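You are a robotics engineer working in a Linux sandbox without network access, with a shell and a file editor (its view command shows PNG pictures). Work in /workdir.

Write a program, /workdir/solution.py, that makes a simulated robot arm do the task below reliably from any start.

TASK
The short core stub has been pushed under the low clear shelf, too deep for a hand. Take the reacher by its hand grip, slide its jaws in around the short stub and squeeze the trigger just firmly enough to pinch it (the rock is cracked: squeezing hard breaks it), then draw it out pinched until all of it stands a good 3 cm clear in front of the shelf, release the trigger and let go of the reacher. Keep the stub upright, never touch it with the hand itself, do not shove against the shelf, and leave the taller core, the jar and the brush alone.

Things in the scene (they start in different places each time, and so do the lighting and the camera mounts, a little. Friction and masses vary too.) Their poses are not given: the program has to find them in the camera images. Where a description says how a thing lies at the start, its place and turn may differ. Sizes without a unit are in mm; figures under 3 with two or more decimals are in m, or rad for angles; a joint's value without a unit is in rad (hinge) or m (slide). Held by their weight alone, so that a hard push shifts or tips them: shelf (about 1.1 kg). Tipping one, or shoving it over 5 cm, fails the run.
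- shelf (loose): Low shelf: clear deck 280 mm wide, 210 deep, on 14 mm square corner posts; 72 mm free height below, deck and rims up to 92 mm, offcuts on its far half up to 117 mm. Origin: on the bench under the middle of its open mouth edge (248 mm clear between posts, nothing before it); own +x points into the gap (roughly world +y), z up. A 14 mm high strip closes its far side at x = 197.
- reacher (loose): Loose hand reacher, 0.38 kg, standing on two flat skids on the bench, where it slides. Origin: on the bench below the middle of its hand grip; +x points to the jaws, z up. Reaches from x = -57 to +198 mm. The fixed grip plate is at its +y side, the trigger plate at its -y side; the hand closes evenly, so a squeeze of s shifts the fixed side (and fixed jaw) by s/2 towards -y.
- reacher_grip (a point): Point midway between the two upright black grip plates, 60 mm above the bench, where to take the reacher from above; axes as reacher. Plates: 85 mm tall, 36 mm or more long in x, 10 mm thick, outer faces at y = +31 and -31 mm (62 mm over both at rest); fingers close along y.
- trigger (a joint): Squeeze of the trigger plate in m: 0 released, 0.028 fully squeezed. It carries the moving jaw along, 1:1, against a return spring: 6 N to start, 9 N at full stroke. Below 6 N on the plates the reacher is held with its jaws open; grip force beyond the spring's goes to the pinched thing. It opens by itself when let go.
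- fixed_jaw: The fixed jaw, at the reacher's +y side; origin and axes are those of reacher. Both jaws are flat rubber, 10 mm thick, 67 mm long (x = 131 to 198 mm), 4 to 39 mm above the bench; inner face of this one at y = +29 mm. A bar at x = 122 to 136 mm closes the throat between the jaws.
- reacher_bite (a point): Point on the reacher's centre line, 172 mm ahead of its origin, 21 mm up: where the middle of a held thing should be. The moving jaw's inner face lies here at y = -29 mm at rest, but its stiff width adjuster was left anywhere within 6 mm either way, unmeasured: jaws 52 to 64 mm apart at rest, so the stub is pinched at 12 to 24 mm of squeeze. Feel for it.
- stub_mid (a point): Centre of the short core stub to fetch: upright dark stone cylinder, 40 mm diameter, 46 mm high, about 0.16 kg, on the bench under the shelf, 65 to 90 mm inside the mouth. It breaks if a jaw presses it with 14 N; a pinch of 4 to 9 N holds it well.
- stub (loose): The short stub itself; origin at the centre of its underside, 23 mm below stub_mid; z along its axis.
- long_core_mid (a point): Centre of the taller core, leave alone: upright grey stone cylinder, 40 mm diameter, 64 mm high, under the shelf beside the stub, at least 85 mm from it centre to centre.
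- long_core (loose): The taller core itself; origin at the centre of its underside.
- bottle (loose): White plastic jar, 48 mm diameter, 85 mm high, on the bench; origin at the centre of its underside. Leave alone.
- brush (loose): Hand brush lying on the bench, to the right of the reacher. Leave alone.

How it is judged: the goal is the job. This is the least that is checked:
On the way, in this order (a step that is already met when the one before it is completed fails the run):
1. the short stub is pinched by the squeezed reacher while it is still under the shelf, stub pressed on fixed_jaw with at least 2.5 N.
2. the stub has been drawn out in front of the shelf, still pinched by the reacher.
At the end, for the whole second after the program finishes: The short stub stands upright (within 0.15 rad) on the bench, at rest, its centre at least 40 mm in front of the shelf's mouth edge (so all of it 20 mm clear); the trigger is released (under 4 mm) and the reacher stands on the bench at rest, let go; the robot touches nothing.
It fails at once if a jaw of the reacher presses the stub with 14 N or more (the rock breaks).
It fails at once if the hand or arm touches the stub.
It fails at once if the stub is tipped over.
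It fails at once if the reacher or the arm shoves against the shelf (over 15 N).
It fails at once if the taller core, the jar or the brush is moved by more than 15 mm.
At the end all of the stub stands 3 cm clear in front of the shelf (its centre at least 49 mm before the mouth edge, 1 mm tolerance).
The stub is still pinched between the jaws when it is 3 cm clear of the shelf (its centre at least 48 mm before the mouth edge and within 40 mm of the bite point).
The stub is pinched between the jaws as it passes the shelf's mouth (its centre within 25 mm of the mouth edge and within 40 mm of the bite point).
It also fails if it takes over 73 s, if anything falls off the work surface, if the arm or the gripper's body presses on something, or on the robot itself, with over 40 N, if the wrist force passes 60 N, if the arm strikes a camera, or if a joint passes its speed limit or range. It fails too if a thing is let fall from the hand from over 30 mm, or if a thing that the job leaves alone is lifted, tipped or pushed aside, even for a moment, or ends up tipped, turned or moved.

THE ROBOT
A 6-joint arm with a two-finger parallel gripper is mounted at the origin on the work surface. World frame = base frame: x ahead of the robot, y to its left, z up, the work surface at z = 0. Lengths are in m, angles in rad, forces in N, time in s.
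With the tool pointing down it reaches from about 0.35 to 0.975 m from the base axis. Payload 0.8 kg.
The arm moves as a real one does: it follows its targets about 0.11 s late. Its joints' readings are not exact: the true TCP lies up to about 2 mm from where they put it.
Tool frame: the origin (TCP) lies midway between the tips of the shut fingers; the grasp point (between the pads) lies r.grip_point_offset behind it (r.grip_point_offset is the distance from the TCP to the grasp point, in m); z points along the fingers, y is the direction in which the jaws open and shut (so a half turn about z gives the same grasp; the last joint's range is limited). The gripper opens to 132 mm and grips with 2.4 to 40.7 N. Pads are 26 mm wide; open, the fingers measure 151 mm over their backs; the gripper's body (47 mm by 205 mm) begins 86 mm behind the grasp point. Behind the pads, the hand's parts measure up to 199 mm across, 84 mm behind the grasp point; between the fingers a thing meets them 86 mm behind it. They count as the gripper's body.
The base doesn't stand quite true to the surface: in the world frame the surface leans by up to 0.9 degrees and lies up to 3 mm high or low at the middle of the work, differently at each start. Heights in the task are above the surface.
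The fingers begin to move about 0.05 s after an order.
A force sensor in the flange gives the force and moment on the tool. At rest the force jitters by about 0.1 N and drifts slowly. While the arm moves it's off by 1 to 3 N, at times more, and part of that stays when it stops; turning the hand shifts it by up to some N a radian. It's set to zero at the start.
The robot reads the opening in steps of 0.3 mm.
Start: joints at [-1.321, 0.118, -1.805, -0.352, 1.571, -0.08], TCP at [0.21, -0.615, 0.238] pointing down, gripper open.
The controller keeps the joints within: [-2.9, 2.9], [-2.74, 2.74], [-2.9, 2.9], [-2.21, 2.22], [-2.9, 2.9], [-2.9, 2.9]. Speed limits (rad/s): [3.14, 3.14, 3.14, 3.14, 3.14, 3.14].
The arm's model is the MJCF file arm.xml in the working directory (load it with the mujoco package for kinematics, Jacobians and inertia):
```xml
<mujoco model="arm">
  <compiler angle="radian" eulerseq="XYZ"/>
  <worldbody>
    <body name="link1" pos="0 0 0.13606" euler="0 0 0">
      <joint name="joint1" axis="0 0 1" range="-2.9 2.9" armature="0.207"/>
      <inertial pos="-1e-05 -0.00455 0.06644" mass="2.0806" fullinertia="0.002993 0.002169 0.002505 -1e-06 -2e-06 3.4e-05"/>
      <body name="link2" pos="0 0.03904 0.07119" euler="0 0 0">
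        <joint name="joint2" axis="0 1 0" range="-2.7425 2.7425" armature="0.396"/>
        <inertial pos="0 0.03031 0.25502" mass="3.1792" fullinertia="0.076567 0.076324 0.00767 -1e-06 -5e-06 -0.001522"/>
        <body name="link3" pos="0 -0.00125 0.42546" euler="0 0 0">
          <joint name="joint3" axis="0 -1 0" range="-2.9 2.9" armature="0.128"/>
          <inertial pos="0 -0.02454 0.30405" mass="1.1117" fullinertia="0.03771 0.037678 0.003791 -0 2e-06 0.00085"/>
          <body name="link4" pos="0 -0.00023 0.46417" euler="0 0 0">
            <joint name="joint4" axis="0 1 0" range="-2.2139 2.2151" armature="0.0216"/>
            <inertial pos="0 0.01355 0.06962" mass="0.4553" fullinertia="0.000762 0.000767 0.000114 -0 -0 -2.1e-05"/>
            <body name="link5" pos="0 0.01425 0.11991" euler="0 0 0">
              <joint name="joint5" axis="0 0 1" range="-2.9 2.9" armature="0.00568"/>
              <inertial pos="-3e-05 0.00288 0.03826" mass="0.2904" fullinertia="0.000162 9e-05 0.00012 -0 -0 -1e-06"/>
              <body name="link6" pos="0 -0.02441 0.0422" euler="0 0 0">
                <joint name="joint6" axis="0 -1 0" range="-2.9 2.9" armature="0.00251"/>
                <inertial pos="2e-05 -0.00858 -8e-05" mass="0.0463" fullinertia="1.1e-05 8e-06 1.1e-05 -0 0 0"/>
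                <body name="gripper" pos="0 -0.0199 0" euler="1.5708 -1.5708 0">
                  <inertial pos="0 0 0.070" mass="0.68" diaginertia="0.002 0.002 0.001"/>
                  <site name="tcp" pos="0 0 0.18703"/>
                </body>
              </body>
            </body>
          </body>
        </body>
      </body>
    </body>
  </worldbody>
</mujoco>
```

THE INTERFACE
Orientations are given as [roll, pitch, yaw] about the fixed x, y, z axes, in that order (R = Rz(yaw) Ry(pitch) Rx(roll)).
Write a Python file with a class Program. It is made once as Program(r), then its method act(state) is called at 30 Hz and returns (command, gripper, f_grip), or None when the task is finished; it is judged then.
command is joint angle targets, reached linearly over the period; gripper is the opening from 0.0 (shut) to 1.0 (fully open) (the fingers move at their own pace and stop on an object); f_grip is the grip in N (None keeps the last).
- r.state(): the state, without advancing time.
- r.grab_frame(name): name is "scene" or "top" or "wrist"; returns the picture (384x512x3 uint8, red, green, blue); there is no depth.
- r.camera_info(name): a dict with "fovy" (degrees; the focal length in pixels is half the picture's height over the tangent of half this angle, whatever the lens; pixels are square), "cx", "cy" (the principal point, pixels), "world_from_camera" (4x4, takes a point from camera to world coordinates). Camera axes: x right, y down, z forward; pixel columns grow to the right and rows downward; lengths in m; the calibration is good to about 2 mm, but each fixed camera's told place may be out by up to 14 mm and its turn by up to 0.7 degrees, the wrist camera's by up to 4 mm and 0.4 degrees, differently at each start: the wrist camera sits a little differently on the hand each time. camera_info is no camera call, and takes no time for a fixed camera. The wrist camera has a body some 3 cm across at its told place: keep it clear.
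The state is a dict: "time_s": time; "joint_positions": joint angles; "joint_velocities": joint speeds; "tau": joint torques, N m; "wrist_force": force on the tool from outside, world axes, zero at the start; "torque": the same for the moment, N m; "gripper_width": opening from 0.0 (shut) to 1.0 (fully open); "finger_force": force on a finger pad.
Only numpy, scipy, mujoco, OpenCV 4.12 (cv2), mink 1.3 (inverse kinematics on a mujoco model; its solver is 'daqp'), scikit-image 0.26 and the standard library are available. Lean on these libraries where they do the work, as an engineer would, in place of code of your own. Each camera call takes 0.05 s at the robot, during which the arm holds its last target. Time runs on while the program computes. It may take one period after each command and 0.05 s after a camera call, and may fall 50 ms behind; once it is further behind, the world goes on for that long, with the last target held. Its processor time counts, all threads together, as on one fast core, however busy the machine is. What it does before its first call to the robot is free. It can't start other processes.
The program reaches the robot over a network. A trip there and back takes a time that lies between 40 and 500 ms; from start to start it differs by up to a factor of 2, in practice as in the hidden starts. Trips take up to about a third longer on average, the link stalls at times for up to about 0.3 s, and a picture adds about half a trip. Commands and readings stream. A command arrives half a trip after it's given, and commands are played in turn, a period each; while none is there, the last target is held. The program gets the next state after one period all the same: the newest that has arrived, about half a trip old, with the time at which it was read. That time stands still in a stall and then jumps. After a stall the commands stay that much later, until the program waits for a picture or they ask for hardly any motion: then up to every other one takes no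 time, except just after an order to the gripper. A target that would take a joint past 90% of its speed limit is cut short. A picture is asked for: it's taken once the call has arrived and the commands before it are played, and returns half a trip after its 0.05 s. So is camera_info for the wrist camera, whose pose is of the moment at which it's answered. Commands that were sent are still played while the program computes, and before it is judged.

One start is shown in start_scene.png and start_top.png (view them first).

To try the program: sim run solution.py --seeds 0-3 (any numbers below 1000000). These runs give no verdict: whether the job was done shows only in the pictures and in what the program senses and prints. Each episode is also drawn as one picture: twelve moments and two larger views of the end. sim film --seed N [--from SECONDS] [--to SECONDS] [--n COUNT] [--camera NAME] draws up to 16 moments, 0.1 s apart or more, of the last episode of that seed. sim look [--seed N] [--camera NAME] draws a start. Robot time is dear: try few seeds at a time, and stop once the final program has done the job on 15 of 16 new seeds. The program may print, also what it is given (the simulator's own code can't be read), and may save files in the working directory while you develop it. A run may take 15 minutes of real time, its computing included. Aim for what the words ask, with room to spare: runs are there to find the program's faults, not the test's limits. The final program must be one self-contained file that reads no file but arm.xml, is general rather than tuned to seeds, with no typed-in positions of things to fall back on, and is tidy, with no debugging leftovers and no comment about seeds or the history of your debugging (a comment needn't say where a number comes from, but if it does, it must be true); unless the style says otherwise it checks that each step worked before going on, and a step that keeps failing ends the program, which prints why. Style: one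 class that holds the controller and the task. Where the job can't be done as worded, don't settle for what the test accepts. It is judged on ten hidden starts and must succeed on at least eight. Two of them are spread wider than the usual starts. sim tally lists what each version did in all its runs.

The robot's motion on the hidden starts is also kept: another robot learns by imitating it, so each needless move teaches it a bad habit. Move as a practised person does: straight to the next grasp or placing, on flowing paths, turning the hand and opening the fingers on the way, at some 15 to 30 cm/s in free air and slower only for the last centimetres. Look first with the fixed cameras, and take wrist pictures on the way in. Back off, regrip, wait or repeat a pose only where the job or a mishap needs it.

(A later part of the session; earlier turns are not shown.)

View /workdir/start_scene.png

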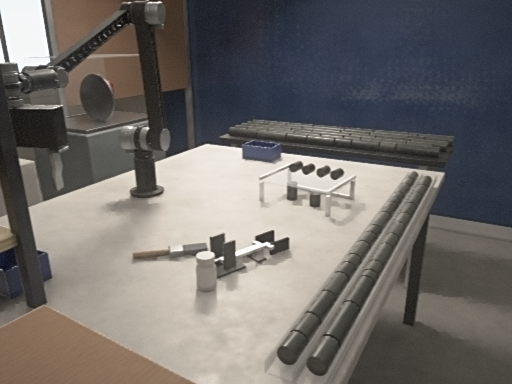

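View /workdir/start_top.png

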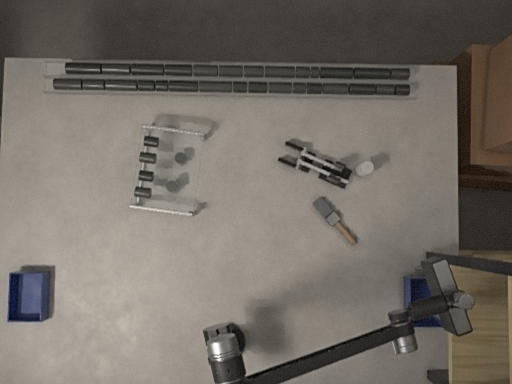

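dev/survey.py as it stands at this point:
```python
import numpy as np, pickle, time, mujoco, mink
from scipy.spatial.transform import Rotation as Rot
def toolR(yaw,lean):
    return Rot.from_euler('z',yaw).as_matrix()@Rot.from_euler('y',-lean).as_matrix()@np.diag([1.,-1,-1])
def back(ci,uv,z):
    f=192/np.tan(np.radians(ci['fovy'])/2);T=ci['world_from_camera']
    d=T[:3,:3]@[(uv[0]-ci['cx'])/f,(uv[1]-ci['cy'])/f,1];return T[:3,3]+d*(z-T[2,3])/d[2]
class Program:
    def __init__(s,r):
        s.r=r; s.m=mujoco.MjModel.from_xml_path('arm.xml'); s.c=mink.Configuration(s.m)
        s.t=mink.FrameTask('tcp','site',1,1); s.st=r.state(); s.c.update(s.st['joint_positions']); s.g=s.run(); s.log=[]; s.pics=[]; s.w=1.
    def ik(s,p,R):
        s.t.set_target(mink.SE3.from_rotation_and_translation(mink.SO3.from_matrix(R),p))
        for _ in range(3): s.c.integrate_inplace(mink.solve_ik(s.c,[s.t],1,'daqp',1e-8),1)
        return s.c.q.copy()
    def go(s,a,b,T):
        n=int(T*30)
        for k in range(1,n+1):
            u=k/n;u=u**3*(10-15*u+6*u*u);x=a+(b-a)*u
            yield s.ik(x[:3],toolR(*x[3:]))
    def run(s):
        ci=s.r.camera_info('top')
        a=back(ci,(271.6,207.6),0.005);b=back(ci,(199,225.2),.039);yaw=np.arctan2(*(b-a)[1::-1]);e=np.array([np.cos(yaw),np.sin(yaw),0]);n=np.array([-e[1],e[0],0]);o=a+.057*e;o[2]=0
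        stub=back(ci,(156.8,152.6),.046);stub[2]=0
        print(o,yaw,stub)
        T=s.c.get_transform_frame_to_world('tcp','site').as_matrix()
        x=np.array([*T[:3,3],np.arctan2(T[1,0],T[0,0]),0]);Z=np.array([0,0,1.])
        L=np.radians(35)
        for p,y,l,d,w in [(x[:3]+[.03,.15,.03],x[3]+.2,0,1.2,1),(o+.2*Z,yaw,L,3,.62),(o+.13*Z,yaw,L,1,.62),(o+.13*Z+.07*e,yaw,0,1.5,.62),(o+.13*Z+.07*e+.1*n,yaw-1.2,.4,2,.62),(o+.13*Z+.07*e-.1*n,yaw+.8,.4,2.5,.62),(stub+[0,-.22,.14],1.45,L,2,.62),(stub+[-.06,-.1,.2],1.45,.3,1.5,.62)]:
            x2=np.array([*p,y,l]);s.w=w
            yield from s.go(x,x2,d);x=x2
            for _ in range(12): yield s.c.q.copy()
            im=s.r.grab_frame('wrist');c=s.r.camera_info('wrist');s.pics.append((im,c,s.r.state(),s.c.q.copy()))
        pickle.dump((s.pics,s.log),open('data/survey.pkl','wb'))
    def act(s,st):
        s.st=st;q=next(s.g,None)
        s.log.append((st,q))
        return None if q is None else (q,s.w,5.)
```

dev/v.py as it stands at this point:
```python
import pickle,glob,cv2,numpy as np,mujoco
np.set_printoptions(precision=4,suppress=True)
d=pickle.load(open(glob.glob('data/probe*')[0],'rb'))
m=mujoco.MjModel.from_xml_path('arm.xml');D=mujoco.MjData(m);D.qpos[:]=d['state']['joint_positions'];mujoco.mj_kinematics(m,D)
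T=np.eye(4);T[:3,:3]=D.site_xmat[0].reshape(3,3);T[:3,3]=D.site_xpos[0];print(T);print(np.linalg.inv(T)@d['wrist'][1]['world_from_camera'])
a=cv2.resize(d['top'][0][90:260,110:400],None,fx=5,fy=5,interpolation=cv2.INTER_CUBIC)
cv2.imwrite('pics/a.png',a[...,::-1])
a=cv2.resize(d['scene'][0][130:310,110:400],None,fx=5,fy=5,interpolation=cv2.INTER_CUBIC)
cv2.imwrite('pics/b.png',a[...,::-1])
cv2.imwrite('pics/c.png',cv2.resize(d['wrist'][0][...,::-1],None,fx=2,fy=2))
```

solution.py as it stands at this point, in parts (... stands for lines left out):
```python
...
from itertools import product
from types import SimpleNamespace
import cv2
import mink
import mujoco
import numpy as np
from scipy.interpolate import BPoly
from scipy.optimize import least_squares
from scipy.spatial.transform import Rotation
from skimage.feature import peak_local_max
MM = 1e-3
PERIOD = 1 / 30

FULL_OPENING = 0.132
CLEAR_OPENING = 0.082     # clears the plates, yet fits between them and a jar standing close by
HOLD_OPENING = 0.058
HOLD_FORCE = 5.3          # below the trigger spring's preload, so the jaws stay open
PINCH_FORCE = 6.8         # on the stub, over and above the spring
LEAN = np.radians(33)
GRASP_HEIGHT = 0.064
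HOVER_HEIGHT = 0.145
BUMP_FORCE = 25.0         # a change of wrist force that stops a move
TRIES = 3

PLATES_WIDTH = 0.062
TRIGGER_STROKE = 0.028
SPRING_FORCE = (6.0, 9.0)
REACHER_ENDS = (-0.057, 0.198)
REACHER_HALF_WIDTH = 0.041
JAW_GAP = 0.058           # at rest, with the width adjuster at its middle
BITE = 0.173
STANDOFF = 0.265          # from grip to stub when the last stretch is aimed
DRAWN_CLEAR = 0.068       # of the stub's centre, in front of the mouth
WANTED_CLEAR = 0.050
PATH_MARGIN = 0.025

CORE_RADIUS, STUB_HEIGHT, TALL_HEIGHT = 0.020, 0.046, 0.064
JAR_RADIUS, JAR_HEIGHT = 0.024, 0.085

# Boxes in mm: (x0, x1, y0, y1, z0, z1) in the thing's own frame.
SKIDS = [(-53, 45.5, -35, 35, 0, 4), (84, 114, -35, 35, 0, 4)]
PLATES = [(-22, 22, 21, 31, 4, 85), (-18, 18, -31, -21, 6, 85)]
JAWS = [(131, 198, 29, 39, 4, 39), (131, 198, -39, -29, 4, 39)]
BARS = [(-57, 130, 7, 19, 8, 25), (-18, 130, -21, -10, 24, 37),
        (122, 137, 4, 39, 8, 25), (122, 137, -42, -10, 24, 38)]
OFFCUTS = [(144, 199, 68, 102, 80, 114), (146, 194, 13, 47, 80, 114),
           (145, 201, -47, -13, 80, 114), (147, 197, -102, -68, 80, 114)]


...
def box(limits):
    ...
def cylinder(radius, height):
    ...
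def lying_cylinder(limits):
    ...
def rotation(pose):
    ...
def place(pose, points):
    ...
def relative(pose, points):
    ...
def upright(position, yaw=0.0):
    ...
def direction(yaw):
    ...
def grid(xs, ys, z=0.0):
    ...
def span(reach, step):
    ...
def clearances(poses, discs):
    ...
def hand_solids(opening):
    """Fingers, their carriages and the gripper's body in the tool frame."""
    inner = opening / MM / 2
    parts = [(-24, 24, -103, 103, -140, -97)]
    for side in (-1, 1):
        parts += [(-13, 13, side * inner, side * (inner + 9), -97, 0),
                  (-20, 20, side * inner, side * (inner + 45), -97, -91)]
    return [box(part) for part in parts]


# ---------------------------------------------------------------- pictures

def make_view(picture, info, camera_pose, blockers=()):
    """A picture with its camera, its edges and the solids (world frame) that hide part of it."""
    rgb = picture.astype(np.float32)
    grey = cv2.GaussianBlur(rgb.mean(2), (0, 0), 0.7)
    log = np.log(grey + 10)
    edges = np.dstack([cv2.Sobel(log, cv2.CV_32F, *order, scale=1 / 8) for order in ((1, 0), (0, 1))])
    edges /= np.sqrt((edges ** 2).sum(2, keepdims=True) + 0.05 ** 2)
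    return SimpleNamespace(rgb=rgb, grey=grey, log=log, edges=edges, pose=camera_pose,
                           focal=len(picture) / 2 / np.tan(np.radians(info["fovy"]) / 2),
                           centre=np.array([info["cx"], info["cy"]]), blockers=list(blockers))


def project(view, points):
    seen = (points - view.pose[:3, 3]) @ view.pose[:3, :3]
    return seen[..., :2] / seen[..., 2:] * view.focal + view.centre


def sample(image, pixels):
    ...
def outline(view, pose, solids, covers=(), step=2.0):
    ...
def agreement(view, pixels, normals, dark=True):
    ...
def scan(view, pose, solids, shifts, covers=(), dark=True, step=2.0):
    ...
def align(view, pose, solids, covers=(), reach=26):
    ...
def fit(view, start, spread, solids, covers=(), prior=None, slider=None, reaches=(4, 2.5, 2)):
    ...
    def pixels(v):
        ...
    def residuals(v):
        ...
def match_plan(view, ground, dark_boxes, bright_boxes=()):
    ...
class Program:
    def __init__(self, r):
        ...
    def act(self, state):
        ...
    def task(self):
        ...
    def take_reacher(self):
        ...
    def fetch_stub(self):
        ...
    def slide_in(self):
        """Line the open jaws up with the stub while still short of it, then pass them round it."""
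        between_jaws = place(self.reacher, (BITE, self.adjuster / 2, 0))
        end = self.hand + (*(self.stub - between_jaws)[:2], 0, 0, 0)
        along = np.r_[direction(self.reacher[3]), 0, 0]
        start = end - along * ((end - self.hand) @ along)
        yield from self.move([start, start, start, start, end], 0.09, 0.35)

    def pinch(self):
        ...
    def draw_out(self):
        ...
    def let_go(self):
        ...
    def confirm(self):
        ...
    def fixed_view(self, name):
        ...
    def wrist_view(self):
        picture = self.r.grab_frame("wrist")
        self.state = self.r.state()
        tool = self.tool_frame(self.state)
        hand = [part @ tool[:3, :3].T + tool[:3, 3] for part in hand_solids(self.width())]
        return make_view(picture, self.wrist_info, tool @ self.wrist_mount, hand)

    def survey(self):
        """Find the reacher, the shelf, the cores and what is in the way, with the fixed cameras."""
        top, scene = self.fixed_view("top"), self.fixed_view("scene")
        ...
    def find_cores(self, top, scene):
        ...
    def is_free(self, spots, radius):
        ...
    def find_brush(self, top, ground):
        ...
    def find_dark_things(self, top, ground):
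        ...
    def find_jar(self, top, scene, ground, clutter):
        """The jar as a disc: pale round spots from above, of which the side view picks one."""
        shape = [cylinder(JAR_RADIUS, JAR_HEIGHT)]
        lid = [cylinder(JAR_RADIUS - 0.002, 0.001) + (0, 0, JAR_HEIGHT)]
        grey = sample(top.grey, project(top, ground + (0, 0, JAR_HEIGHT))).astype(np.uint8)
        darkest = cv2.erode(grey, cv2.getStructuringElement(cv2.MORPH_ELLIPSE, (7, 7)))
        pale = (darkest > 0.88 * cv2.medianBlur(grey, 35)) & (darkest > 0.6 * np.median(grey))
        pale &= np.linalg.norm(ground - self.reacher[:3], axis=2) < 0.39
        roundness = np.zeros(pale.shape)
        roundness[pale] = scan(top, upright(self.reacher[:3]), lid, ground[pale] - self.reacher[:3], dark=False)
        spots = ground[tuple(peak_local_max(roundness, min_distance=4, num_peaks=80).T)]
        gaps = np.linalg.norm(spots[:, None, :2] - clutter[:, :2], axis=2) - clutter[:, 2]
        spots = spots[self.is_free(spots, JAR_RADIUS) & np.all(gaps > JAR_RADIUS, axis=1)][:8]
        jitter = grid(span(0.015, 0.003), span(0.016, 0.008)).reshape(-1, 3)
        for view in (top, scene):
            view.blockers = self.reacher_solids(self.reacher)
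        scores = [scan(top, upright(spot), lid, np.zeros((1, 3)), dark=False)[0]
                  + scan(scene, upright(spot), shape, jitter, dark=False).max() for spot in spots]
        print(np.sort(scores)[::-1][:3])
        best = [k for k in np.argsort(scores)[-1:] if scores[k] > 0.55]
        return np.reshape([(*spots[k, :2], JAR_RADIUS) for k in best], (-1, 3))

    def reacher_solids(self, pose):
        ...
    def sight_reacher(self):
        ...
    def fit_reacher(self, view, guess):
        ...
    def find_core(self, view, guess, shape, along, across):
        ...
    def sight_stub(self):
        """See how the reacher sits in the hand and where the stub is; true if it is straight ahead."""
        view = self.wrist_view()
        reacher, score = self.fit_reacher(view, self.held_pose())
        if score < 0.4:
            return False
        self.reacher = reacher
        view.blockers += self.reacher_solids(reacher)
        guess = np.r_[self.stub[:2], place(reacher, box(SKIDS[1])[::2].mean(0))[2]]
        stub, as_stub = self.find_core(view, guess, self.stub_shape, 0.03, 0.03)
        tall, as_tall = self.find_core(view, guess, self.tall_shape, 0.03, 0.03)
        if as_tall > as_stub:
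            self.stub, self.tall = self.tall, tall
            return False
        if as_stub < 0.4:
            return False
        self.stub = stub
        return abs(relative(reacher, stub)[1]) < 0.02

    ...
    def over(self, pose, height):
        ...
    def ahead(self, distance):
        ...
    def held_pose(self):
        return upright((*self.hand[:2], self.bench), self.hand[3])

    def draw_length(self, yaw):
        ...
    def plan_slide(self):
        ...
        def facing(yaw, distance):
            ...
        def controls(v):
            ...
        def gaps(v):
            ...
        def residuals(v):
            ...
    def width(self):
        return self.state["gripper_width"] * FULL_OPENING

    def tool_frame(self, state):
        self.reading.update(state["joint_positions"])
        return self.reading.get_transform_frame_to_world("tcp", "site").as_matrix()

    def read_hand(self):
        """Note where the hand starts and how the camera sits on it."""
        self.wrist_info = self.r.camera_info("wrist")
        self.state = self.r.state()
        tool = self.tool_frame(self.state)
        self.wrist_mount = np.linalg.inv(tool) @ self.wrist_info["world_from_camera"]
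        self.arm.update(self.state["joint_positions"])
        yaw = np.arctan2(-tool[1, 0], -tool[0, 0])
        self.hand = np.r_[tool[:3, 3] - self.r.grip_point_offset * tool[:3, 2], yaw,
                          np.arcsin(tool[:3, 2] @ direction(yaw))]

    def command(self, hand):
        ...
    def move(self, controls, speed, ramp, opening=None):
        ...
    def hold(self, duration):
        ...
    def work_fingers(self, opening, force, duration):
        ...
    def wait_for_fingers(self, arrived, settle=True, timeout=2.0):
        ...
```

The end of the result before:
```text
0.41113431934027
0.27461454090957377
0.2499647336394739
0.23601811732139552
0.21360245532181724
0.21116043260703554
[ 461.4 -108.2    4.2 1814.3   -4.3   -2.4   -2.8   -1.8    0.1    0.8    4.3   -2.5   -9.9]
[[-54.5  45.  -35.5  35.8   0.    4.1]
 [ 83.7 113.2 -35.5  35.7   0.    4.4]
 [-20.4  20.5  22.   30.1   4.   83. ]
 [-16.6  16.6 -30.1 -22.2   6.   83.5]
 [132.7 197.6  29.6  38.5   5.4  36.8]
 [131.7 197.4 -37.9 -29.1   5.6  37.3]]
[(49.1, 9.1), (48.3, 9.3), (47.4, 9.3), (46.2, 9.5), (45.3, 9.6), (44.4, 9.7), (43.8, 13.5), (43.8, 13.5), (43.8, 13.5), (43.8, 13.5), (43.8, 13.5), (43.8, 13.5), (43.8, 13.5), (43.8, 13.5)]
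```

```bash
cd /workdir; python - <<'E'
s=open('solution.py').read()
def rep(a,b):
    global s
    assert a in s,a
    s=s.replace(a,b)
rep("""# Boxes in mm: (x0, x1, y0, y1, z0, z1) in the thing's own frame.
SKIDS = [(-53, 45.5, -35, 35, 0, 4), (84, 114, -35, 35, 0, 4)]
PLATES = [(-22, 22, 21, 31, 4, 85), (-18, 18, -31, -21, 6, 85)]
JAWS = [(131, 198, 29, 39, 4, 39), (131, 198, -39, -29, 4, 39)]""","""# Boxes (x0, x1, y0, y1, z0, z1) in mm in the thing's own frame, sized as they look in pictures:
# the rubber parts' rounded edges make them look a little smaller than they are.
SKIDS = [(-54.5, 45, -35.6, 35.6, 0, 4), (83.7, 113.3, -35.6, 35.6, 0, 4)]
PLATES = [(-20.5, 20.5, 22, 30, 4, 83.3), (-16.6, 16.6, -30, -22, 6, 83.3)]
JAWS = [(132, 197.5, 29.5, 38.5, 5.5, 37), (132, 197.5, -38.5, -29.5, 5.5, 37)]""")
rep("np.radians(33)","np.radians(35)")
rep('''    """Fingers, their carriages and the gripper's body in the tool frame."""
    inner = opening / MM / 2
    parts = [(-24, 24, -103, 103, -140, -97)]
''','''    """The fingers and their carriages in the tool frame."""
    inner = opening / MM / 2
    parts = []
''')
rep('''def make_view(picture, info, camera_pose, blockers=()):
    """A picture with its camera, its edges and the solids (world frame) that hide part of it."""
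    rgb = picture.astype(np.float32)''','''def make_view(picture, info, camera_pose, blockers=(), rows=None):
    """A picture's first `rows` with its camera, its edges and the solids that hide part of it."""
    rgb = picture[:rows].astype(np.float32)''')
rep('''def project(view, points):''','''def body_edge(picture):
    """The row of a wrist picture at which the gripper's black body begins."""
    height, width = picture.shape[:2]
    first = round(0.83 * height)
    profile = picture[first:, width // 2 - 30:width // 2 + 70].mean((1, 2))
    return first + 1 + int(np.argmin(np.log(profile[3:] + 10) - np.log(profile[:-3] + 10)))


def project(view, points):''')
rep("tool @ self.wrist_mount, hand)","tool @ self.wrist_mount, hand, body_edge(picture))")
rep("if as_tall > as_stub:","if as_tall > as_stub + 0.1:")
rep("        print(np.sort(scores)[::-1][:3])\n","")
open('solution.py','w').write(s)
E
OMP_NUM_THREADS=1 python dev/wr.py
cat > dev/mk.py <<'E'
# builds an instrumented copy of solution.py
s=open('solution.py').read()
s+='''
import pickle as _pk, time as _t
np.set_printoptions(precision=4,suppress=True,linewidth=170)
_D=dict(log=[],fits=[],calls=[],ev=[])
_fit=fit
def fit(v,start,spread,sol,cov=(),**kw):
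    r=_fit(v,start,spread,sol,cov,**kw)
    _D['fits'].append((v.rgb.astype(np.uint8),project(v,place(r[0],outline(v,r[0],sol,cov)[0])),r,len(sol),sol[0][:,2].max(),_D.get('pic')));return r
class _R:
    def __init__(s,r): s.r=r;s.grip_point_offset=r.grip_point_offset
    def state(s): return s.r.state()
    def camera_info(s,n): c=s.r.camera_info(n);_D['calls'].append(('info',n,c));return c
    def grab_frame(s,n):
        p=s.r.grab_frame(n);_D['calls'].append(('pic',n,p,s.r.state()));_D['pic']=len(_D['calls']);return p
_P=Program
class Program(_P):
    def __init__(s,r): super().__init__(_R(r))
    def act(s,st):
        o=super().act(st);_D['log'].append((st,getattr(s,'hand',None),s.opening,s.force))
        if o is None:
            n='data/run_%d.pkl'%(_t.time()*1e3%1e9);_pk.dump(_D,open(n,'wb'));print(n)
        return o
    def T(s): return '%5.2f'%s.state['time_s']
    def survey(s):
        super().survey();print('survey R',s.reacher[[0,1,3]],'S',s.shelf[[0,1,3]],'stub',relative(s.shelf,s.stub)[:2],'jar',s.obstacles[-1])
    def sight_reacher(s):
        a=s.reacher.copy();o=super().sight_reacher();print(s.T(),'hover',o,s.reacher-a,'adj %.4f'%getattr(s,'adjuster',9),'sc %.2f'%_D['fits'][-1][2][1]);return o
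    def sight_stub(s):
        a=s.stub.copy();o=super().sight_stub();print(s.T(),'stage',o,'in hand',s.reacher-s.held_pose(),'stub rel',relative(s.reacher,s.stub),'moved',s.stub-a,np.array([f[2][1] for f in _D['fits'][-3:]]));return o
    def pinch(s):
        o=yield from super().pinch();print(s.T(),'pinch',o,'squeeze %.4f exp %.4f ff %.1f'%(s.rest_width-s.width(),JAW_GAP-s.adjuster-.04,s.state['finger_force']));return o
    def confirm(s):
        try: super().confirm()
        finally:
            a,b=_D['fits'][-2][2],_D['fits'][-1][2];print(s.T(),'final stub in reacher',relative(a[0],b[0][:3]),'sc %.2f %.2f'%(a[1],b[1]),'reacher',a[0]-s.held_pose())
'''
open('dev/inst.py','w').write(s)
E
cat > dev/show.py <<'E'
import pickle,sys,cv2,numpy as np,glob,os
F=sorted(glob.glob('data/run_*'),key=os.path.getmtime)[-int(sys.argv[1]):]
rows=[]
for f in F:
    D=pickle.load(open(f,'rb'));I={}
    for im,px,r,n,h,pic in D['fits'][2:]:
        k=2
        if pic not in I: I[pic]=cv2.resize(D['calls'][pic-1][2],None,fx=k,fy=k,interpolation=cv2.INTER_CUBIC)
        if h>.05: continue
        for p in px: cv2.circle(I[pic],tuple(((p+.5)*k).astype(int)),0 if n>1 else 1,(255,0,0) if n>1 else (0,255,0),-1)
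    L=[i[::-1,::-1][40:560,330:650] for i in I.values()][:3];L+=[np.zeros((520,320,3),np.uint8)]*(3-len(L))
    r=np.hstack(L);cv2.putText(r,f[-10:-4],(5,510),0,.6,(255,255,0));rows.append(r)
rows+=[rows[0]*0]*(len(rows)%2)
cv2.imwrite('pics/a.png',np.vstack([np.hstack(rows[k:k+2]) for k in range(0,len(rows),2)])[...,::-1])
E
python dev/mk.py; sim run dev/inst.py --seeds 1,19,22 || sim run dev/inst.py --seeds 1-2; python dev/show.py 3
```

View /workdir/pics/a.png

```text
[ 0.4617 -0.1088  0.1498  1.8139  0.5238]
  fit (array([ 0.4603, -0.1109,  0.0071,  1.8078, -0.0059,  0.0044,  0.0012]), np.float32(0.8051303))
True 1.0795968239999998
  fit (array([ 0.5963, -0.068 ,  0.0052,  1.3583, -0.0074, -0.0006]), np.float32(0.84276754))
  fit (array([ 0.6611,  0.24  ,  0.0054, -0.    ,  0.    ,  0.    ]), np.float32(0.93492484))
  fit (array([ 0.6611,  0.2401,  0.0054, -0.    ,  0.    ,  0.    ]), np.float32(0.9341743))
True 0.17058467 [0.6611 0.24   0.0054] [ 0.3147  0.0016 -0.0021] [ 0.5978 -0.0708  0.0644  1.3603  0.5311]
  fit (array([ 0.6105,  0.0017,  0.0058,  1.3766, -0.0112, -0.0011]), np.float32(0.8093684))
  fit (array([ 0.6612,  0.2386,  0.0056,  0.    ,  0.    , -0.    ]), np.float32(0.9283053))
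  fit (array([ 0.6611,  0.2384,  0.006 ,  0.    , -0.    ,  0.    ]), np.float32(0.87685347))
True 0.11232260799999993 [0.6612 0.2386 0.0056] [ 0.2422 -0.004  -0.003 ] [ 0.612  -0.0012  0.0649  1.3781  0.5305]
  fit (array([ 0.5913, -0.0877,  0.0061,  1.3455, -0.0035,  0.0002]), np.float32(0.8976637))
  fit (array([ 0.6277,  0.0806,  0.0056,  0.    , -0.    , -0.    ]), np.float32(0.89530325))
Done: the stub's centre stands 72 mm in front of the shelf.
seed 1: ran (15.09 s, 0.55 s of it while the program computed)
  peaks (forces smoothed over 0.04 s; joint_speed as a share of its limit): {'wrist_N': 6.58, 'joint_speed': 0.23}
  printed:
    survey R [ 0.5479 -0.3138  1.2704] S [0.568  0.2343 1.733 ] stub [ 0.085 -0.054] jar [ 0.626 -0.356  0.024]
     3.41 hover True [ 0.0128 -0.0259 -0.0014 -0.0084  0.0024  0.0137] adj -0.0011 sc 0.88
     7.72 stage True in hand [-0.0007  0.0048  0.0006  0.0134 -0.0036  0.0166] stub rel [ 0.2726 -0.0083 -0.0022] moved [ 0.0035  0.0128 -0.0008] [0.8243 0.8896 0.6317]
    10.18 pinch True squeeze 0.0197 exp 0.0191 ff 14.3
    Done: the stub's centre stands 83 mm in front of the shelf.
    13.68 final stub in reacher [ 0.1612  0.0001 -0.0012] sc 0.84 0.92 reacher [-0.0005  0.0015  0.0022  0.0002  0.0014  0.0167]
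    data/run_217264674.pkl
seed 19: ran (13.98 s, 0.38 s of it while the program computed)
  peaks (forces smoothed over 0.04 s; joint_speed as a share of its limit): {'wrist_N': 4.05, 'joint_speed': 0.18}
  printed:
    survey R [ 0.6527 -0.1809  1.6794] S [0.558  0.0666 1.3764] stub [0.073 0.048] jar [ 0.702 -0.304  0.024]
     3.74 hover True [-0.0097 -0.0166  0.0013 -0.0167  0.0008 -0.0042] adj -0.0005 sc 0.91
     6.62 stage True in hand [ 0.0001 -0.0028 -0.0008  0.0101  0.0134 -0.0115] stub rel [ 0.2818 -0.0042  0.001 ] moved [ 0.0021  0.014  -0.0036] [0.6962 0.9381 0.7381]
     9.18 pinch True squeeze 0.0191 exp 0.0185 ff 14.7
    Done: the stub's centre stands 81 mm in front of the shelf.
    12.63 final stub in reacher [ 0.1608  0.0007 -0.0012] sc 0.89 0.95 reacher [-0.0028 -0.0029  0.0004  0.0058 -0.0002  0.001 ]
    data/run_217263964.pkl
seed 22: ran (13.7 s, 0.51 s of it while the program computed)
  peaks (forces smoothed over 0.04 s; joint_speed as a share of its limit): {'wrist_N': 5.8, 'joint_speed': 0.22}
  printed:
    survey R [ 0.553  -0.2626  1.2607] S [0.5471 0.1263 1.5961] stub [0.079 0.051] jar [ 0.638 -0.296  0.024]
     3.32 hover True [ 0.002   0.0078 -0.0043  0.0076  0.0047  0.0071] adj -0.0049 sc 0.85
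     6.73 stage True in hand [-0.0022  0.0005  0.0026  0.0007  0.006   0.0094] stub rel [ 0.2612  0.0017 -0.0013] moved [-0.0039 -0.0034 -0.0003] [0.8375 0.8889 0.6932]
     9.06 pinch True squeeze 0.0235 exp 0.0229 ff 15.2
    Done: the stub's centre stands 73 mm in front of the shelf.
    12.30 final stub in reacher [ 0.1709 -0.0041 -0.0011] sc 0.82 0.94 reacher [-0.0027 -0.0024  0.0052  0.0042  0.0032  0.0128]
    data/run_217262661.pkl
seed 1 drawn, picture: /workdir/pics/film_6_1.png
seed 19 drawn, picture: /workdir/pics/film_6_19.png
seed 22 drawn, picture: /workdir/pics/film_6_22.png
3 run
```

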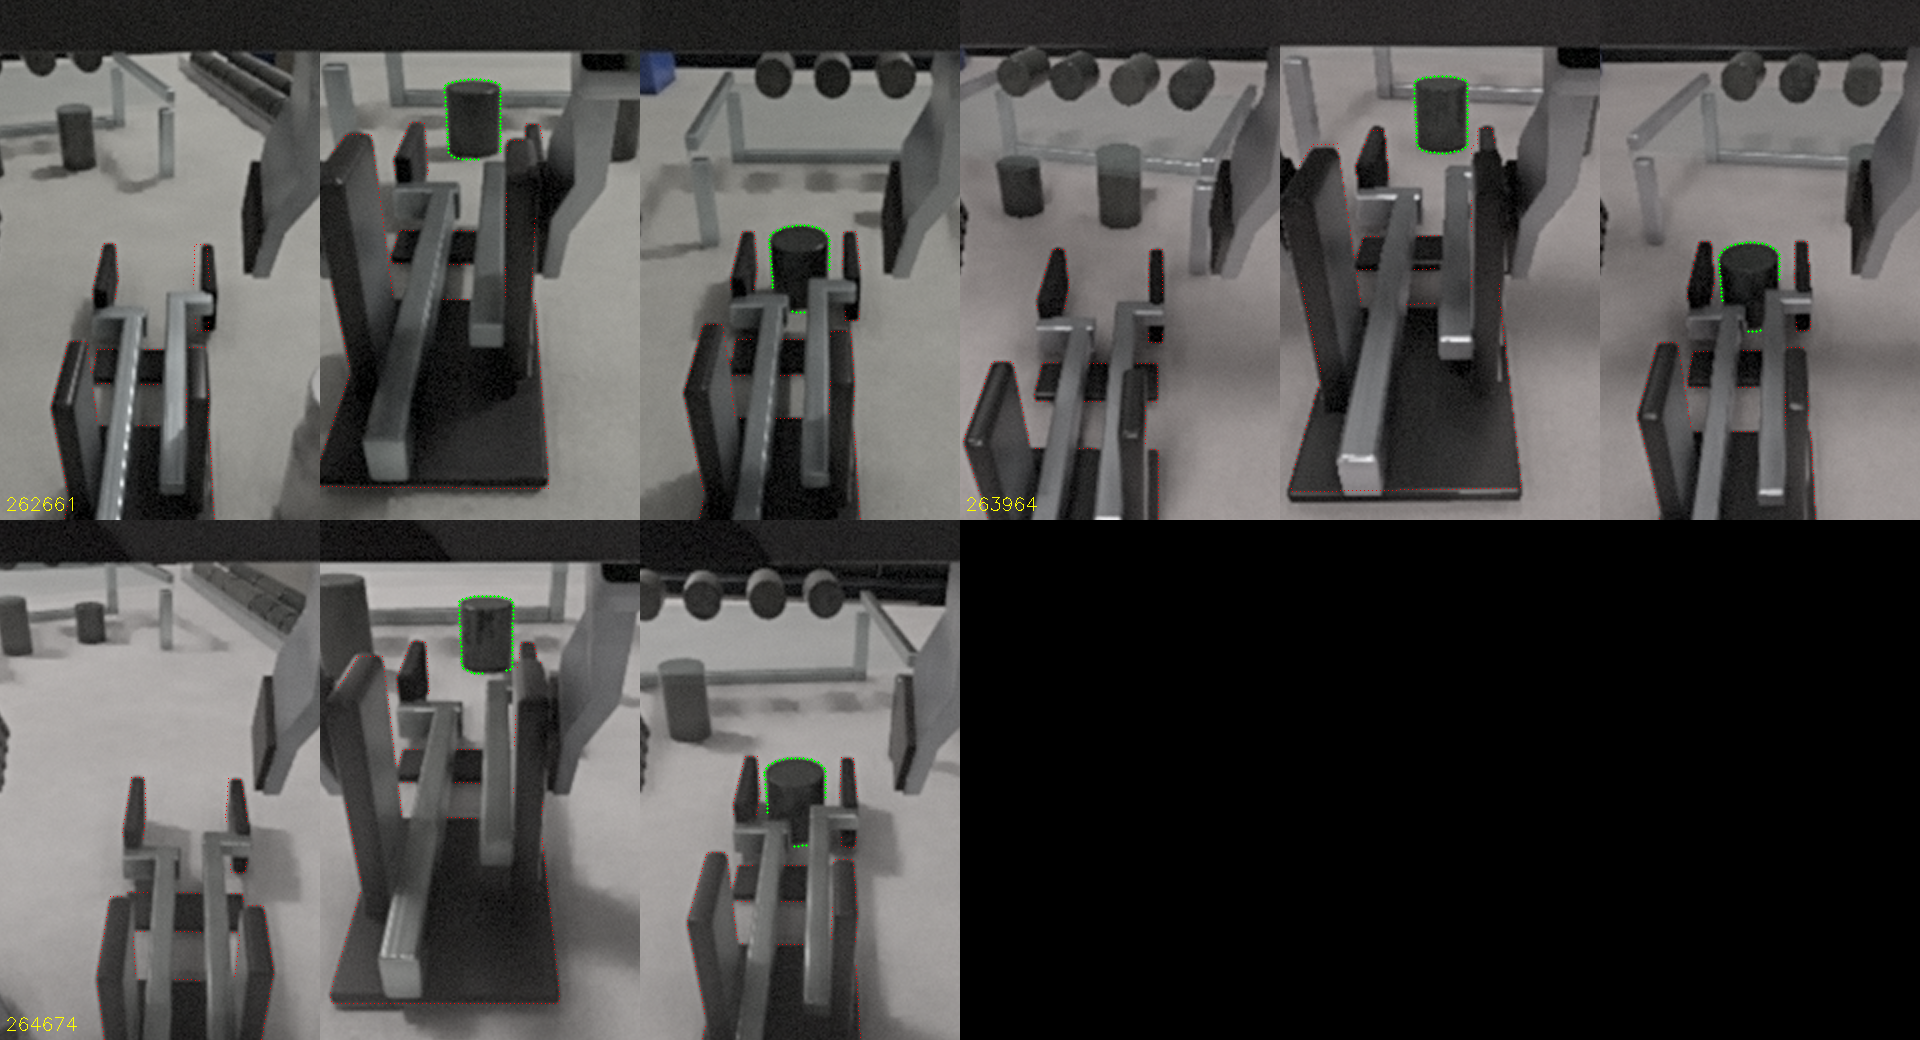

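```bash
cd /workdir; cat > dev/trk.py <<'E'
import sys,os,glob,pickle;sys.path.insert(0,'.')
from solution import *
np.set_printoptions(precision=1,suppress=True,linewidth=180,floatmode='fixed')
p=Program(None)
for f in sorted(glob.glob('data/run_*'),key=os.path.getmtime)[-int(sys.argv[1]):][:int(sys.argv[2])]:
    D=pickle.load(open(f,'rb'));print(f);L=D['log'];pt=0;prev=None
    for i,(st,h,o,fo) in enumerate(L):
        if h is None or st['time_s']<3: continue
        if i%5 and st['time_s']-pt<.2: pt=st['time_s'];continue
        pt=st['time_s']
        T=p.tool_frame(st);g=T[:3,3]-.0115*T[:3,2];R=rotation(upright((0,0,0),h[3]));yaw=np.arctan2(T[1,1],T[0,1])-np.pi/2
        print('%.2f'%pt,h[:3]*1e3,'err',(g-h[:3])@R*1e3,'%.1f'%np.degrees((yaw-h[3]+np.pi)%(2*np.pi)-np.pi),'F',st['wrist_force']@R,'w %.1f/%.1f ff %.1f'%(st['gripper_width']*132,o*1e3,st['finger_force']))
E
python dev/trk.py 3 2
```

```text
data/run_217262661.pkl
3.01 [ 552.4 -263.2  145.2] err [-20.0   5.9  13.9] 1.9 F [ 1.6  0.8 -0.8] w 82.1/82.0 ff 0.0
3.11 [ 553.0 -262.6  145.0] err [-3.6 -0.8 11.8] 1.4 F [ 3.3 -0.0  0.2] w 82.1/82.0 ff 0.0
3.35 [ 553.0 -262.5  144.8] err [-1.3 -0.9  3.2] 0.1 F [2.3 0.8 0.1] w 82.1/82.0 ff 0.0
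3.45 [ 553.3 -261.6  141.7] err [-2.9 -0.6  5.1] -0.1 F [1.4 1.0 0.0] w 82.1/82.0 ff 0.0
3.62 [ 554.5 -256.9  124.3] err [-9.2 -0.5 20.0] -0.6 F [1.7 0.7 0.6] w 82.1/82.0 ff 0.0
3.78 [ 555.0 -255.0   98.0] err [-7.1 -0.6 34.1] -0.5 F [2.0 0.4 0.4] w 82.1/82.0 ff 0.0
3.95 [ 555.0 -254.8   72.9] err [ 0.0  0.2 33.4] 0.0 F [2.3 0.3 0.6] w 82.1/82.0 ff 0.0
4.12 [ 555.0 -254.8   60.7] err [ 2.7  0.2 19.4] 0.3 F [1.3 0.4 0.3] w 82.1/82.0 ff 0.0
4.28 [ 555.0 -254.8   59.7] err [2.0 0.9 2.6] 0.2 F [ 1.8  1.0 -0.1] w 82.1/58.0 ff 0.0
4.46 [ 555.0 -254.8   59.7] err [-0.6 -0.3  0.4] -0.1 F [1.9 1.0 0.1] w 75.0/58.0 ff 0.0
4.62 [ 555.0 -254.8   59.7] err [-1.8 -0.6  0.8] -0.4 F [1.3 0.7 0.8] w 62.1/58.0 ff 5.3
4.69 [ 554.4 -251.9   59.7] err [-4.3 -2.0  0.8] -0.7 F [1.0 0.7 0.8] w 62.1/58.0 ff 5.3
4.69 [ 550.8 -235.9   59.7] err [-18.9  -9.6   0.8] -2.4 F [1.1 0.7 0.8] w 62.1/58.0 ff 5.3
4.98 [ 549.7 -231.0   59.7] err [-23.3 -11.8   0.8] -2.7 F [1.4 0.7 1.3] w 62.1/58.0 ff 5.3
5.12 [ 544.8 -209.3   59.7] err [-43.6 -20.4   0.8] -4.8 F [0.7 1.2 2.3] w 62.1/58.0 ff 5.3
5.28 [ 538.8 -181.6   59.7] err [-65.6 -28.7   0.6] -7.2 F [-1.8 -0.5  4.3] w 62.1/58.0 ff 5.3
5.45 [ 532.8 -153.9   59.7] err [-73.1 -27.7   0.4] -7.9 F [-0.8 -0.5  5.2] w 62.1/58.0 ff 5.3
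5.62 [ 526.8 -126.2   59.7] err [-74.1 -24.0   0.4] -7.9 F [-0.5 -0.3  5.6] w 62.1/58.0 ff 5.3
5.78 [520.9 -98.5  59.7] err [-75.0 -20.1   0.3] -7.8 F [-0.5  0.6  5.1] w 62.1/58.0 ff 5.3
5.95 [515.2 -71.8  59.7] err [-74.6 -15.5   0.2] -7.6 F [-0.6 -0.5  4.7] w 62.1/58.0 ff 5.3
6.12 [511.8 -55.6  59.7] err [-63.3 -10.7   0.1] -6.3 F [-0.8  0.5  4.7] w 62.1/58.0 ff 5.3
6.28 [511.2 -52.8  59.7] err [-38.3  -6.1   0.1] -3.7 F [-1.0  0.1  5.4] w 62.1/58.0 ff 5.3
6.83 [511.0 -52.8  59.7] err [-0.1 -0.1 -0.0] 0.2 F [-1.0 -0.1  4.5] w 62.1/58.0 ff 5.3
6.92 [508.7 -52.9  59.7] err [-0.1 -2.4 -0.0] 0.2 F [-0.9 -0.0  4.5] w 62.1/58.0 ff 5.3
7.09 [506.5 -42.1  59.7] err [-10.0  -3.3  -0.0] 0.1 F [-0.6 -1.0  3.1] w 62.1/58.0 ff 5.3
7.26 [505.6 -27.2  59.7] err [-21.0  -0.1  -0.1] 0.0 F [-1.8 -0.3  4.5] w 61.8/58.0 ff 5.3
7.42 [504.7 -12.2  59.7] err [-20.8   0.5  -0.2] -0.0 F [-1.1  0.7  3.8] w 61.8/58.0 ff 5.3
7.59 [503.8   2.8  59.7] err [-20.4   0.4  -0.2] -0.0 F [-0.8  0.6  4.8] w 61.8/58.0 ff 5.3
7.76 [503.0  17.8  59.7] err [-20.2   0.3  -0.3] 0.0 F [-0.4  0.5  4.6] w 61.8/58.0 ff 5.3
7.93 [502.2  30.9  59.7] err [-17.5   0.3  -0.4] 0.0 F [-1.3  0.4  4.3] w 61.8/58.0 ff 5.3
8.09 [502.0  35.0  59.7] err [-7.7  0.5 -0.4] 0.0 F [-0.8  1.1  4.7] w 61.8/58.0 ff 5.3
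8.26 [502.0  35.0  59.7] err [-0.4  0.5 -0.4] 0.1 F [-0.5  0.2  4.1] w 61.8/53.7 ff 5.7
8.43 [502.0  35.0  59.7] err [ 0.3  0.7 -0.5] 0.1 F [-0.4  1.9  5.0] w 60.3/48.3 ff 7.7
8.59 [502.0  35.0  59.7] err [ 1.8  1.1 -0.5] 0.1 F [0.1 2.3 5.0] w 50.3/42.9 ff 8.8
8.76 [502.0  35.0  59.7] err [ 2.2  1.2 -0.5] 0.1 F [0.5 2.5 5.0] w 44.4/37.5 ff 9.4
8.93 [502.0  35.0  59.7] err [ 2.3  1.1 -0.5] -0.0 F [0.9 1.7 3.8] w 38.8/32.1 ff 10.7
9.09 [502.0  34.9  59.7] err [ 2.4  1.0 -0.5] 0.0 F [1.1 1.6 4.0] w 38.5/32.1 ff 15.2
9.26 [502.3  29.2  59.7] err [ 8.1  0.9 -0.5] 0.0 F [1.1 1.7 3.9] w 38.5/32.1 ff 15.2
9.43 [503.3  12.3  59.7] err [25.1  1.0 -0.5] 0.1 F [ 1.3 -0.9  1.9] w 38.5/32.1 ff 15.2
9.59 [504.5  -9.3  59.7] err [37.1  2.4 -0.4] 0.1 F [3.7 0.4 1.9] w 38.3/32.1 ff 15.2
9.77 [505.7 -30.9  59.7] err [30.6  1.8 -0.3] -0.0 F [2.6 0.5 0.8] w 38.3/32.1 ff 15.3
9.93 [507.0 -52.6  59.7] err [29.4  0.9 -0.2] -0.1 F [2.8 0.2 0.1] w 38.3/32.1 ff 15.3
10.09 [508.2 -74.2  59.7] err [28.7  0.4 -0.1] -0.2 F [ 3.4 -0.9  0.8] w 38.3/32.1 ff 15.3
10.27 [509.4 -94.8  59.7] err [26.6  0.0  0.0] -0.1 F [ 3.3 -0.3  1.1] w 38.3/32.1 ff 15.3
10.43 [ 510.1 -106.7   59.7] err [17.1 -0.2  0.1] -0.1 F [3.3 0.6 1.0] w 38.3/32.1 ff 15.3
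10.59 [ 510.2 -108.5   59.7] err [ 4.1 -0.1  0.2] -0.1 F [2.5 0.5 1.4] w 38.3/32.1 ff 15.3
10.76 [ 510.2 -108.5   59.7] err [ 0.1 -0.1  0.2] -0.0 F [3.1 0.2 1.8] w 38.3/38.7 ff 15.3
10.93 [ 510.2 -108.5   59.7] err [ 0.1 -0.2  0.2] 0.0 F [ 2.7 -0.1  1.6] w 38.5/55.4 ff 12.1
11.10 [ 510.2 -108.5   59.7] err [-2.5 -0.2  0.3] 0.3 F [ 2.0 -0.7  1.6] w 52.1/72.0 ff 5.9
11.26 [ 510.2 -108.5   59.7] err [-4.6  3.0 -2.0] 1.2 F [ 1.3 -0.4  0.6] w 67.7/82.0 ff 0.0
11.43 [ 510.2 -108.5   62.4] err [-7.5  3.6 -4.5] 0.7 F [ 1.1 -0.2  0.0] w 81.2/82.0 ff 0.0
11.59 [ 510.2 -108.5   82.4] err [ -8.7   3.9 -24.2] 0.2 F [ 0.9 -0.3 -0.3] w 82.1/82.0 ff 0.0
11.76 [ 510.2 -108.5  112.2] err [ -4.0   7.3 -45.7] -0.0 F [ 1.0 -0.4 -1.3] w 82.1/82.0 ff 0.0
11.93 [ 510.2 -108.5  135.8] err [ -4.6   3.8 -38.3] -0.0 F [1.3 0.4 0.3] w 82.1/82.0 ff 0.0
12.09 [ 510.2 -108.5  140.7] err [ -4.7   3.0 -15.6] 0.0 F [ 1.0  0.3 -0.2] w 82.1/82.0 ff 0.0
data/run_217263964.pkl
3.01 [ 615.9 -216.3  152.9] err [-39.1  63.2   9.6] 2.0 F [-0.5 -0.0  0.4] w 82.1/82.0 ff 0.0
3.14 [ 637.0 -196.0  148.4] err [-34.0  55.7   8.0] 1.8 F [ 0.1 -0.5  0.3] w 82.1/82.0 ff 0.0
3.32 [ 650.4 -183.0  145.5] err [-16.7  34.0   3.2] 1.3 F [ 1.4 -0.4 -0.6] w 82.1/82.0 ff 0.0
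3.48 [ 652.7 -180.9  145.0] err [-2.9 11.0  0.7] 0.6 F [ 0.4 -0.8  0.4] w 82.1/82.0 ff 0.0
3.77 [ 652.6 -181.0  144.8] err [ 0.0  0.9 -0.2] 0.1 F [ 0.3  0.2 -0.2] w 82.1/82.0 ff 0.0
3.87 [ 651.4 -183.0  142.6] err [ 2.2 -1.1  2.3] 0.2 F [ 0.3 -0.1 -0.2] w 82.1/82.0 ff 0.0
4.04 [ 645.7 -192.9  128.8] err [11.4 -8.3 15.8] 0.7 F [ 0.5  0.0 -0.4] w 82.1/82.0 ff 0.0
4.21 [ 643.2 -197.1  103.1] err [  7.8 -11.4  38.7] 0.6 F [ 1.1 -0.7  0.5] w 82.1/82.0 ff 0.0
4.37 [ 643.0 -197.5   78.1] err [-1.3 -2.7 40.3] -0.0 F [-0.5 -0.4  0.4] w 82.1/82.0 ff 0.0
4.54 [ 643.0 -197.5   66.1] err [-7.1  2.2 23.3] -0.6 F [0.4 0.0 0.4] w 82.1/82.0 ff 0.0
4.71 [ 643.0 -197.5   65.3] err [-2.6  1.7  4.3] -0.3 F [ 0.0 -0.2 -0.1] w 82.1/58.0 ff 0.0
4.87 [ 643.0 -197.5   65.3] err [ 2.2 -1.2  0.4] 0.2 F [-0.3  0.6 -0.5] w 80.6/58.0 ff 0.0
5.03 [ 643.0 -197.5   65.3] err [ 1.7 -1.0  0.2] -0.1 F [ 0.6 -0.8 -1.5] w 62.1/58.0 ff 5.3
5.21 [ 641.4 -197.4   65.3] err [ 1.3 -2.5  0.2] 0.0 F [-0.0 -0.4 -0.2] w 62.1/58.0 ff 5.3
5.38 [ 627.4 -195.2   65.3] err [ -2.2 -16.1   0.2] -0.2 F [-0.3 -0.6  0.2] w 62.1/58.0 ff 5.2
5.54 [ 602.5 -184.3   65.3] err [-13.4 -36.8   0.2] 0.8 F [-0.4 -2.1  1.3] w 62.1/58.0 ff 5.2
5.71 [ 577.3 -169.6   65.3] err [-20.7 -40.2  -0.1] 2.4 F [-0.7 -3.2  2.5] w 62.1/58.0 ff 5.3
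5.87 [ 551.2 -155.9   65.3] err [-23.2 -41.3  -0.3] 2.4 F [-0.2 -0.9  2.6] w 62.1/58.0 ff 5.3
6.03 [ 525.2 -144.0   65.3] err [-22.9 -41.0  -0.4] 1.6 F [-0.2 -1.4  1.6] w 62.1/58.0 ff 5.3
6.20 [ 509.6 -135.8   65.3] err [-19.2 -29.6  -0.5] 1.2 F [-1.1 -1.6  1.6] w 62.1/58.0 ff 5.3
6.37 [ 506.8 -134.0   65.3] err [-10.6  -9.6  -0.6] 0.4 F [-1.0 -1.6  2.6] w 62.1/58.0 ff 5.3
6.72 [ 506.9 -134.0   65.3] err [-4.3  1.2 -0.6] -0.0 F [-1.1 -1.1  1.5] w 62.1/58.0 ff 5.3
6.83 [ 509.3 -134.0   65.3] err [-3.6  3.6 -0.6] 0.1 F [-1.7 -0.3  1.7] w 62.1/58.0 ff 5.3
6.99 [ 511.0 -123.0   65.3] err [-12.5   4.5  -0.6] 0.1 F [-1.7 -0.3  1.4] w 62.1/58.0 ff 5.3
7.15 [ 511.3 -108.0   65.3] err [-22.3   2.3  -0.4] 0.1 F [-1.3  0.3  0.8] w 62.1/58.0 ff 5.3
7.33 [511.6 -93.0  65.3] err [-22.1  -0.9  -0.4] 0.1 F [-1.8 -0.4  0.5] w 62.1/58.0 ff 5.3
7.49 [512.0 -78.0  65.3] err [-21.9  -0.7  -0.2] 0.1 F [-1.8 -0.5  1.1] w 62.1/58.0 ff 5.3
7.66 [512.3 -63.0  65.3] err [-22.0  -0.4  -0.1] 0.0 F [-1.9 -0.6  0.6] w 62.1/58.0 ff 5.3
7.82 [512.6 -48.0  65.3] err [-23.0  -0.3  -0.0] 0.0 F [-2.5 -0.4  0.9] w 62.1/58.0 ff 5.3
7.99 [513.0 -33.4  65.3] err [-21.9  -0.3   0.1] 0.0 F [-2.1  0.0  0.8] w 62.1/58.0 ff 5.3
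8.15 [513.1 -25.8  65.3] err [-15.3  -0.3   0.2] 0.0 F [-1.5 -0.5  1.4] w 62.1/58.0 ff 5.3
8.32 [513.1 -25.3  65.3] err [-3.2 -0.2  0.3] 0.0 F [-1.5  0.2  1.7] w 62.1/55.8 ff 5.3
8.49 [513.1 -25.3  65.3] err [-0.2 -0.2  0.3] 0.0 F [-1.9 -0.1  1.5] w 62.1/50.4 ff 6.5
8.66 [513.1 -25.3  65.3] err [1.0 0.2 0.4] -0.0 F [-0.8  1.7  3.6] w 56.5/45.0 ff 8.4
8.82 [513.1 -25.3  65.3] err [1.5 0.2 0.3] 0.0 F [-0.5  1.7  2.9] w 47.7/39.6 ff 9.0
8.99 [513.1 -25.3  65.3] err [ 1.5 -0.0  0.3] -0.0 F [0.0 1.1 2.5] w 43.0/34.2 ff 12.3
9.15 [513.1 -25.3  65.3] err [ 1.5 -0.0  0.3] 0.0 F [-0.1  1.5  2.9] w 43.0/32.1 ff 14.3
9.32 [513.1 -27.6  65.3] err [ 3.8 -0.0  0.3] 0.0 F [0.1 1.6 3.0] w 43.0/32.1 ff 14.7
9.48 [512.7 -40.2  65.3] err [16.4 -0.0  0.3] 0.0 F [0.1 1.7 3.6] w 43.0/32.1 ff 14.7
9.66 [512.0 -61.1  65.3] err [36.5  0.8  0.3] 0.7 F [ 2.7 -1.7  0.5] w 42.7/32.1 ff 14.7
9.82 [511.3 -82.7  65.3] err [37.7  1.4  0.1] 0.4 F [1.7 0.1 2.6] w 42.7/32.1 ff 14.7
9.99 [ 510.6 -104.4   65.3] err [34.3  0.7 -0.0] 0.1 F [2.2 0.2 0.1] w 42.7/32.1 ff 14.7
10.15 [ 509.9 -126.0   65.3] err [33.3  0.4 -0.2] -0.0 F [1.8 0.9 0.7] w 42.7/32.1 ff 14.7
10.32 [ 509.2 -147.7   65.3] err [32.9  0.4 -0.4] -0.1 F [1.3 0.2 0.9] w 42.7/32.1 ff 14.7
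10.47 [ 508.5 -168.4   65.3] err [33.1  0.5 -0.5] -0.0 F [ 2.0 -0.0  0.3] w 42.7/32.1 ff 14.7
10.66 [ 508.1 -180.4   65.3] err [21.5  0.7 -0.7] 0.0 F [1.8 0.3 0.3] w 42.7/32.1 ff 14.7
10.82 [ 508.1 -182.4   65.3] err [ 5.3  1.1 -0.8] 0.1 F [ 1.8 -0.1 -0.2] w 42.7/32.1 ff 14.7
10.99 [ 508.1 -182.4   65.3] err [-0.4  1.2 -0.8] 0.1 F [ 1.4 -0.2 -0.1] w 42.7/38.7 ff 14.7
11.16 [ 508.1 -182.4   65.3] err [-0.5  1.1 -0.8] 0.1 F [ 1.2 -0.2 -0.1] w 42.7/55.4 ff 14.7
11.32 [ 508.1 -182.4   65.3] err [-1.6  1.2 -0.8] 0.1 F [ 0.7 -1.2 -0.9] w 49.1/72.0 ff 6.6
11.48 [ 508.1 -182.4   65.3] err [-1.2  1.2 -0.7] -0.2 F [ 0.8  0.3 -0.4] w 64.4/82.0 ff 0.0
11.65 [ 508.1 -182.4   66.4] err [-0.7  0.6 -1.4] -0.3 F [ 0.4 -0.3 -0.3] w 80.0/82.0 ff 0.0
11.82 [ 508.1 -182.4   82.4] err [ -0.6   0.3 -17.2] -0.1 F [-0.1 -0.5 -0.3] w 82.1/82.0 ff 0.0
11.98 [ 508.1 -182.4  111.8] err [  0.5   2.4 -44.4] -0.1 F [-0.1  0.7 -1.5] w 82.1/82.0 ff 0.0
12.16 [ 508.1 -182.4  138.1] err [ -0.2   0.4 -43.7] -0.1 F [ 0.2 -0.4 -0.4] w 82.1/82.0 ff 0.0
12.32 [ 508.1 -182.4  146.2] err [ -0.4  -0.0 -22.2] -0.1 F [ 0.0  0.4 -1.1] w 82.1/82.0 ff 0.0
```

```bash
cd /workdir; python - <<'E'
s=open('solution.py').read()
def rep(a,b):
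    global s
    assert a in s,a
    s=s.replace(a,b)
rep('''        between_jaws = place(self.reacher, (BITE, self.adjuster / 2, 0))
        end = self.hand + (*(self.stub - between_jaws)[:2], 0, 0, 0)
        along = np.r_[direction(self.reacher[3]), 0, 0]
''','''        between_jaws = relative(self.held_pose(), place(self.reacher, (BITE, self.adjuster / 2, 0)))
        end = self.hand.copy()
        end[:2] = place(upright(self.stub, self.hand[3]), -between_jaws)[:2]
        along = np.r_[direction(self.hand[3]), 0, 0]
''')
rep('''        return upright((*self.hand[:2], self.bench), self.hand[3])
''','''        """The reacher's pose if it sat exactly in the hand, by the joint readings."""
        hand = self.measured_hand()
        return upright((*hand[:2], self.bench), hand[3])
''')
rep('''    def read_hand(self):''','''    def measured_hand(self):
        tool = self.tool_frame(self.state)
        yaw = np.arctan2(-tool[0, 1], tool[1, 1])
        grasp_point = tool[:3, 3] - self.r.grip_point_offset * tool[:3, 2]
        return np.r_[grasp_point, yaw, np.arcsin(tool[:3, 2] @ direction(yaw))]

    def read_hand(self):''')
rep('''        tool = self.tool_frame(self.state)
        self.wrist_mount = np.linalg.inv(tool) @ self.wrist_info["world_from_camera"]
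        self.arm.update(self.state["joint_positions"])
        yaw = np.arctan2(-tool[1, 0], -tool[0, 0])
        self.hand = np.r_[tool[:3, 3] - self.r.grip_point_offset * tool[:3, 2], yaw,
                          np.arcsin(tool[:3, 2] @ direction(yaw))]
''','''        self.wrist_mount = np.linalg.inv(self.tool_frame(self.state)) @ self.wrist_info["world_from_camera"]
        self.arm.update(self.state["joint_positions"])
        self.hand = self.measured_hand()
''')
open('solution.py','w').write(s)
E
cat > dev/replay.py <<'E'
import sys,os,glob,pickle;sys.path.insert(0,'.')
import solution as S
from solution import *
np.set_printoptions(precision=1,suppress=True,linewidth=180,floatmode='fixed')
class R:
    grip_point_offset=.0115
    def __init__(s,D): s.c=list(D['calls']);s.D=D
    def nxt(s,k,n):
        i=[i for i,c in enumerate(s.c) if c[:2]==(k,n)][0];return s.c.pop(i)
    def camera_info(s,n): return s.nxt('info',n)[2]
    def grab_frame(s,n): c=s.nxt('pic',n);s.st=c[3];return c[2]
    def state(s): return s.st
for rad,top in [(.02,0),(.0196,0),(.0196,.0004),(.0194,.0004)]:
  print(rad,top);out=[]
  for f in sorted(glob.glob('data/run_*'),key=os.path.getmtime):
    D=pickle.load(open(f,'rb'));r=R(D);p=Program(r)
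    if sum(c[:2]==('pic','wrist') for c in D['calls'])!=3: continue
    p.stub_shape=[cylinder(rad,.046-2*top)+(0,0,top)]
    p.survey();r.st=D['log'][0][0];p.read_hand();p.sight_reacher();p.bench=p.reacher[2]
    prior=p.stub.copy();p.hand=p.plan_slide()[-1];p.sight_stub();h0=p.held_pose()
    st=[l[0] for l in D['log'] if l[0]['finger_force']>13.5][0];p.state=st;tr=relative(h0,p.held_pose()[:3])[0]
    a=relative(p.reacher,p.stub)[0]-tr;b=relative(p.reacher,prior)[0]-tr;dz=relative(p.reacher,p.stub)[2]
    v=p.wrist_view();re,_=p.fit_reacher(v,p.held_pose());v.blockers+=p.reacher_solids(re);sb,_=p.find_core(v,place(re,(BITE,0,0)),p.stub_shape,.025,.012);c=relative(re,sb)[0]
    out.append(np.array([c,a-c,b-c,dz])*1e3)
  print(np.array(out).T)
E
OMP_NUM_THREADS=1 python dev/replay.py
```

```text
0.02 0
[[170.9 160.5 161.3]
 [ -0.5   6.7  12.0]
 [  3.0  -3.8  -0.7]
 [ -1.3  -1.9  -2.1]]
0.0196 0
[[170.3 160.3 160.8]
 [ -1.1   5.3  10.3]
 [  3.6  -3.6  -0.2]
 [ -1.0  -1.6  -1.6]]
0.0196 0.0004
[[170.5 161.0 161.3]
 [ -1.8   3.1   8.4]
 [  3.4  -4.3  -0.7]
 [ -0.8  -1.1  -1.2]]
0.0194 0.0004
[[170.3 160.6 160.9]
 [ -2.0   2.4   7.6]
 [  3.6  -3.9  -0.3]
 [ -0.6  -0.9  -0.9]]
```

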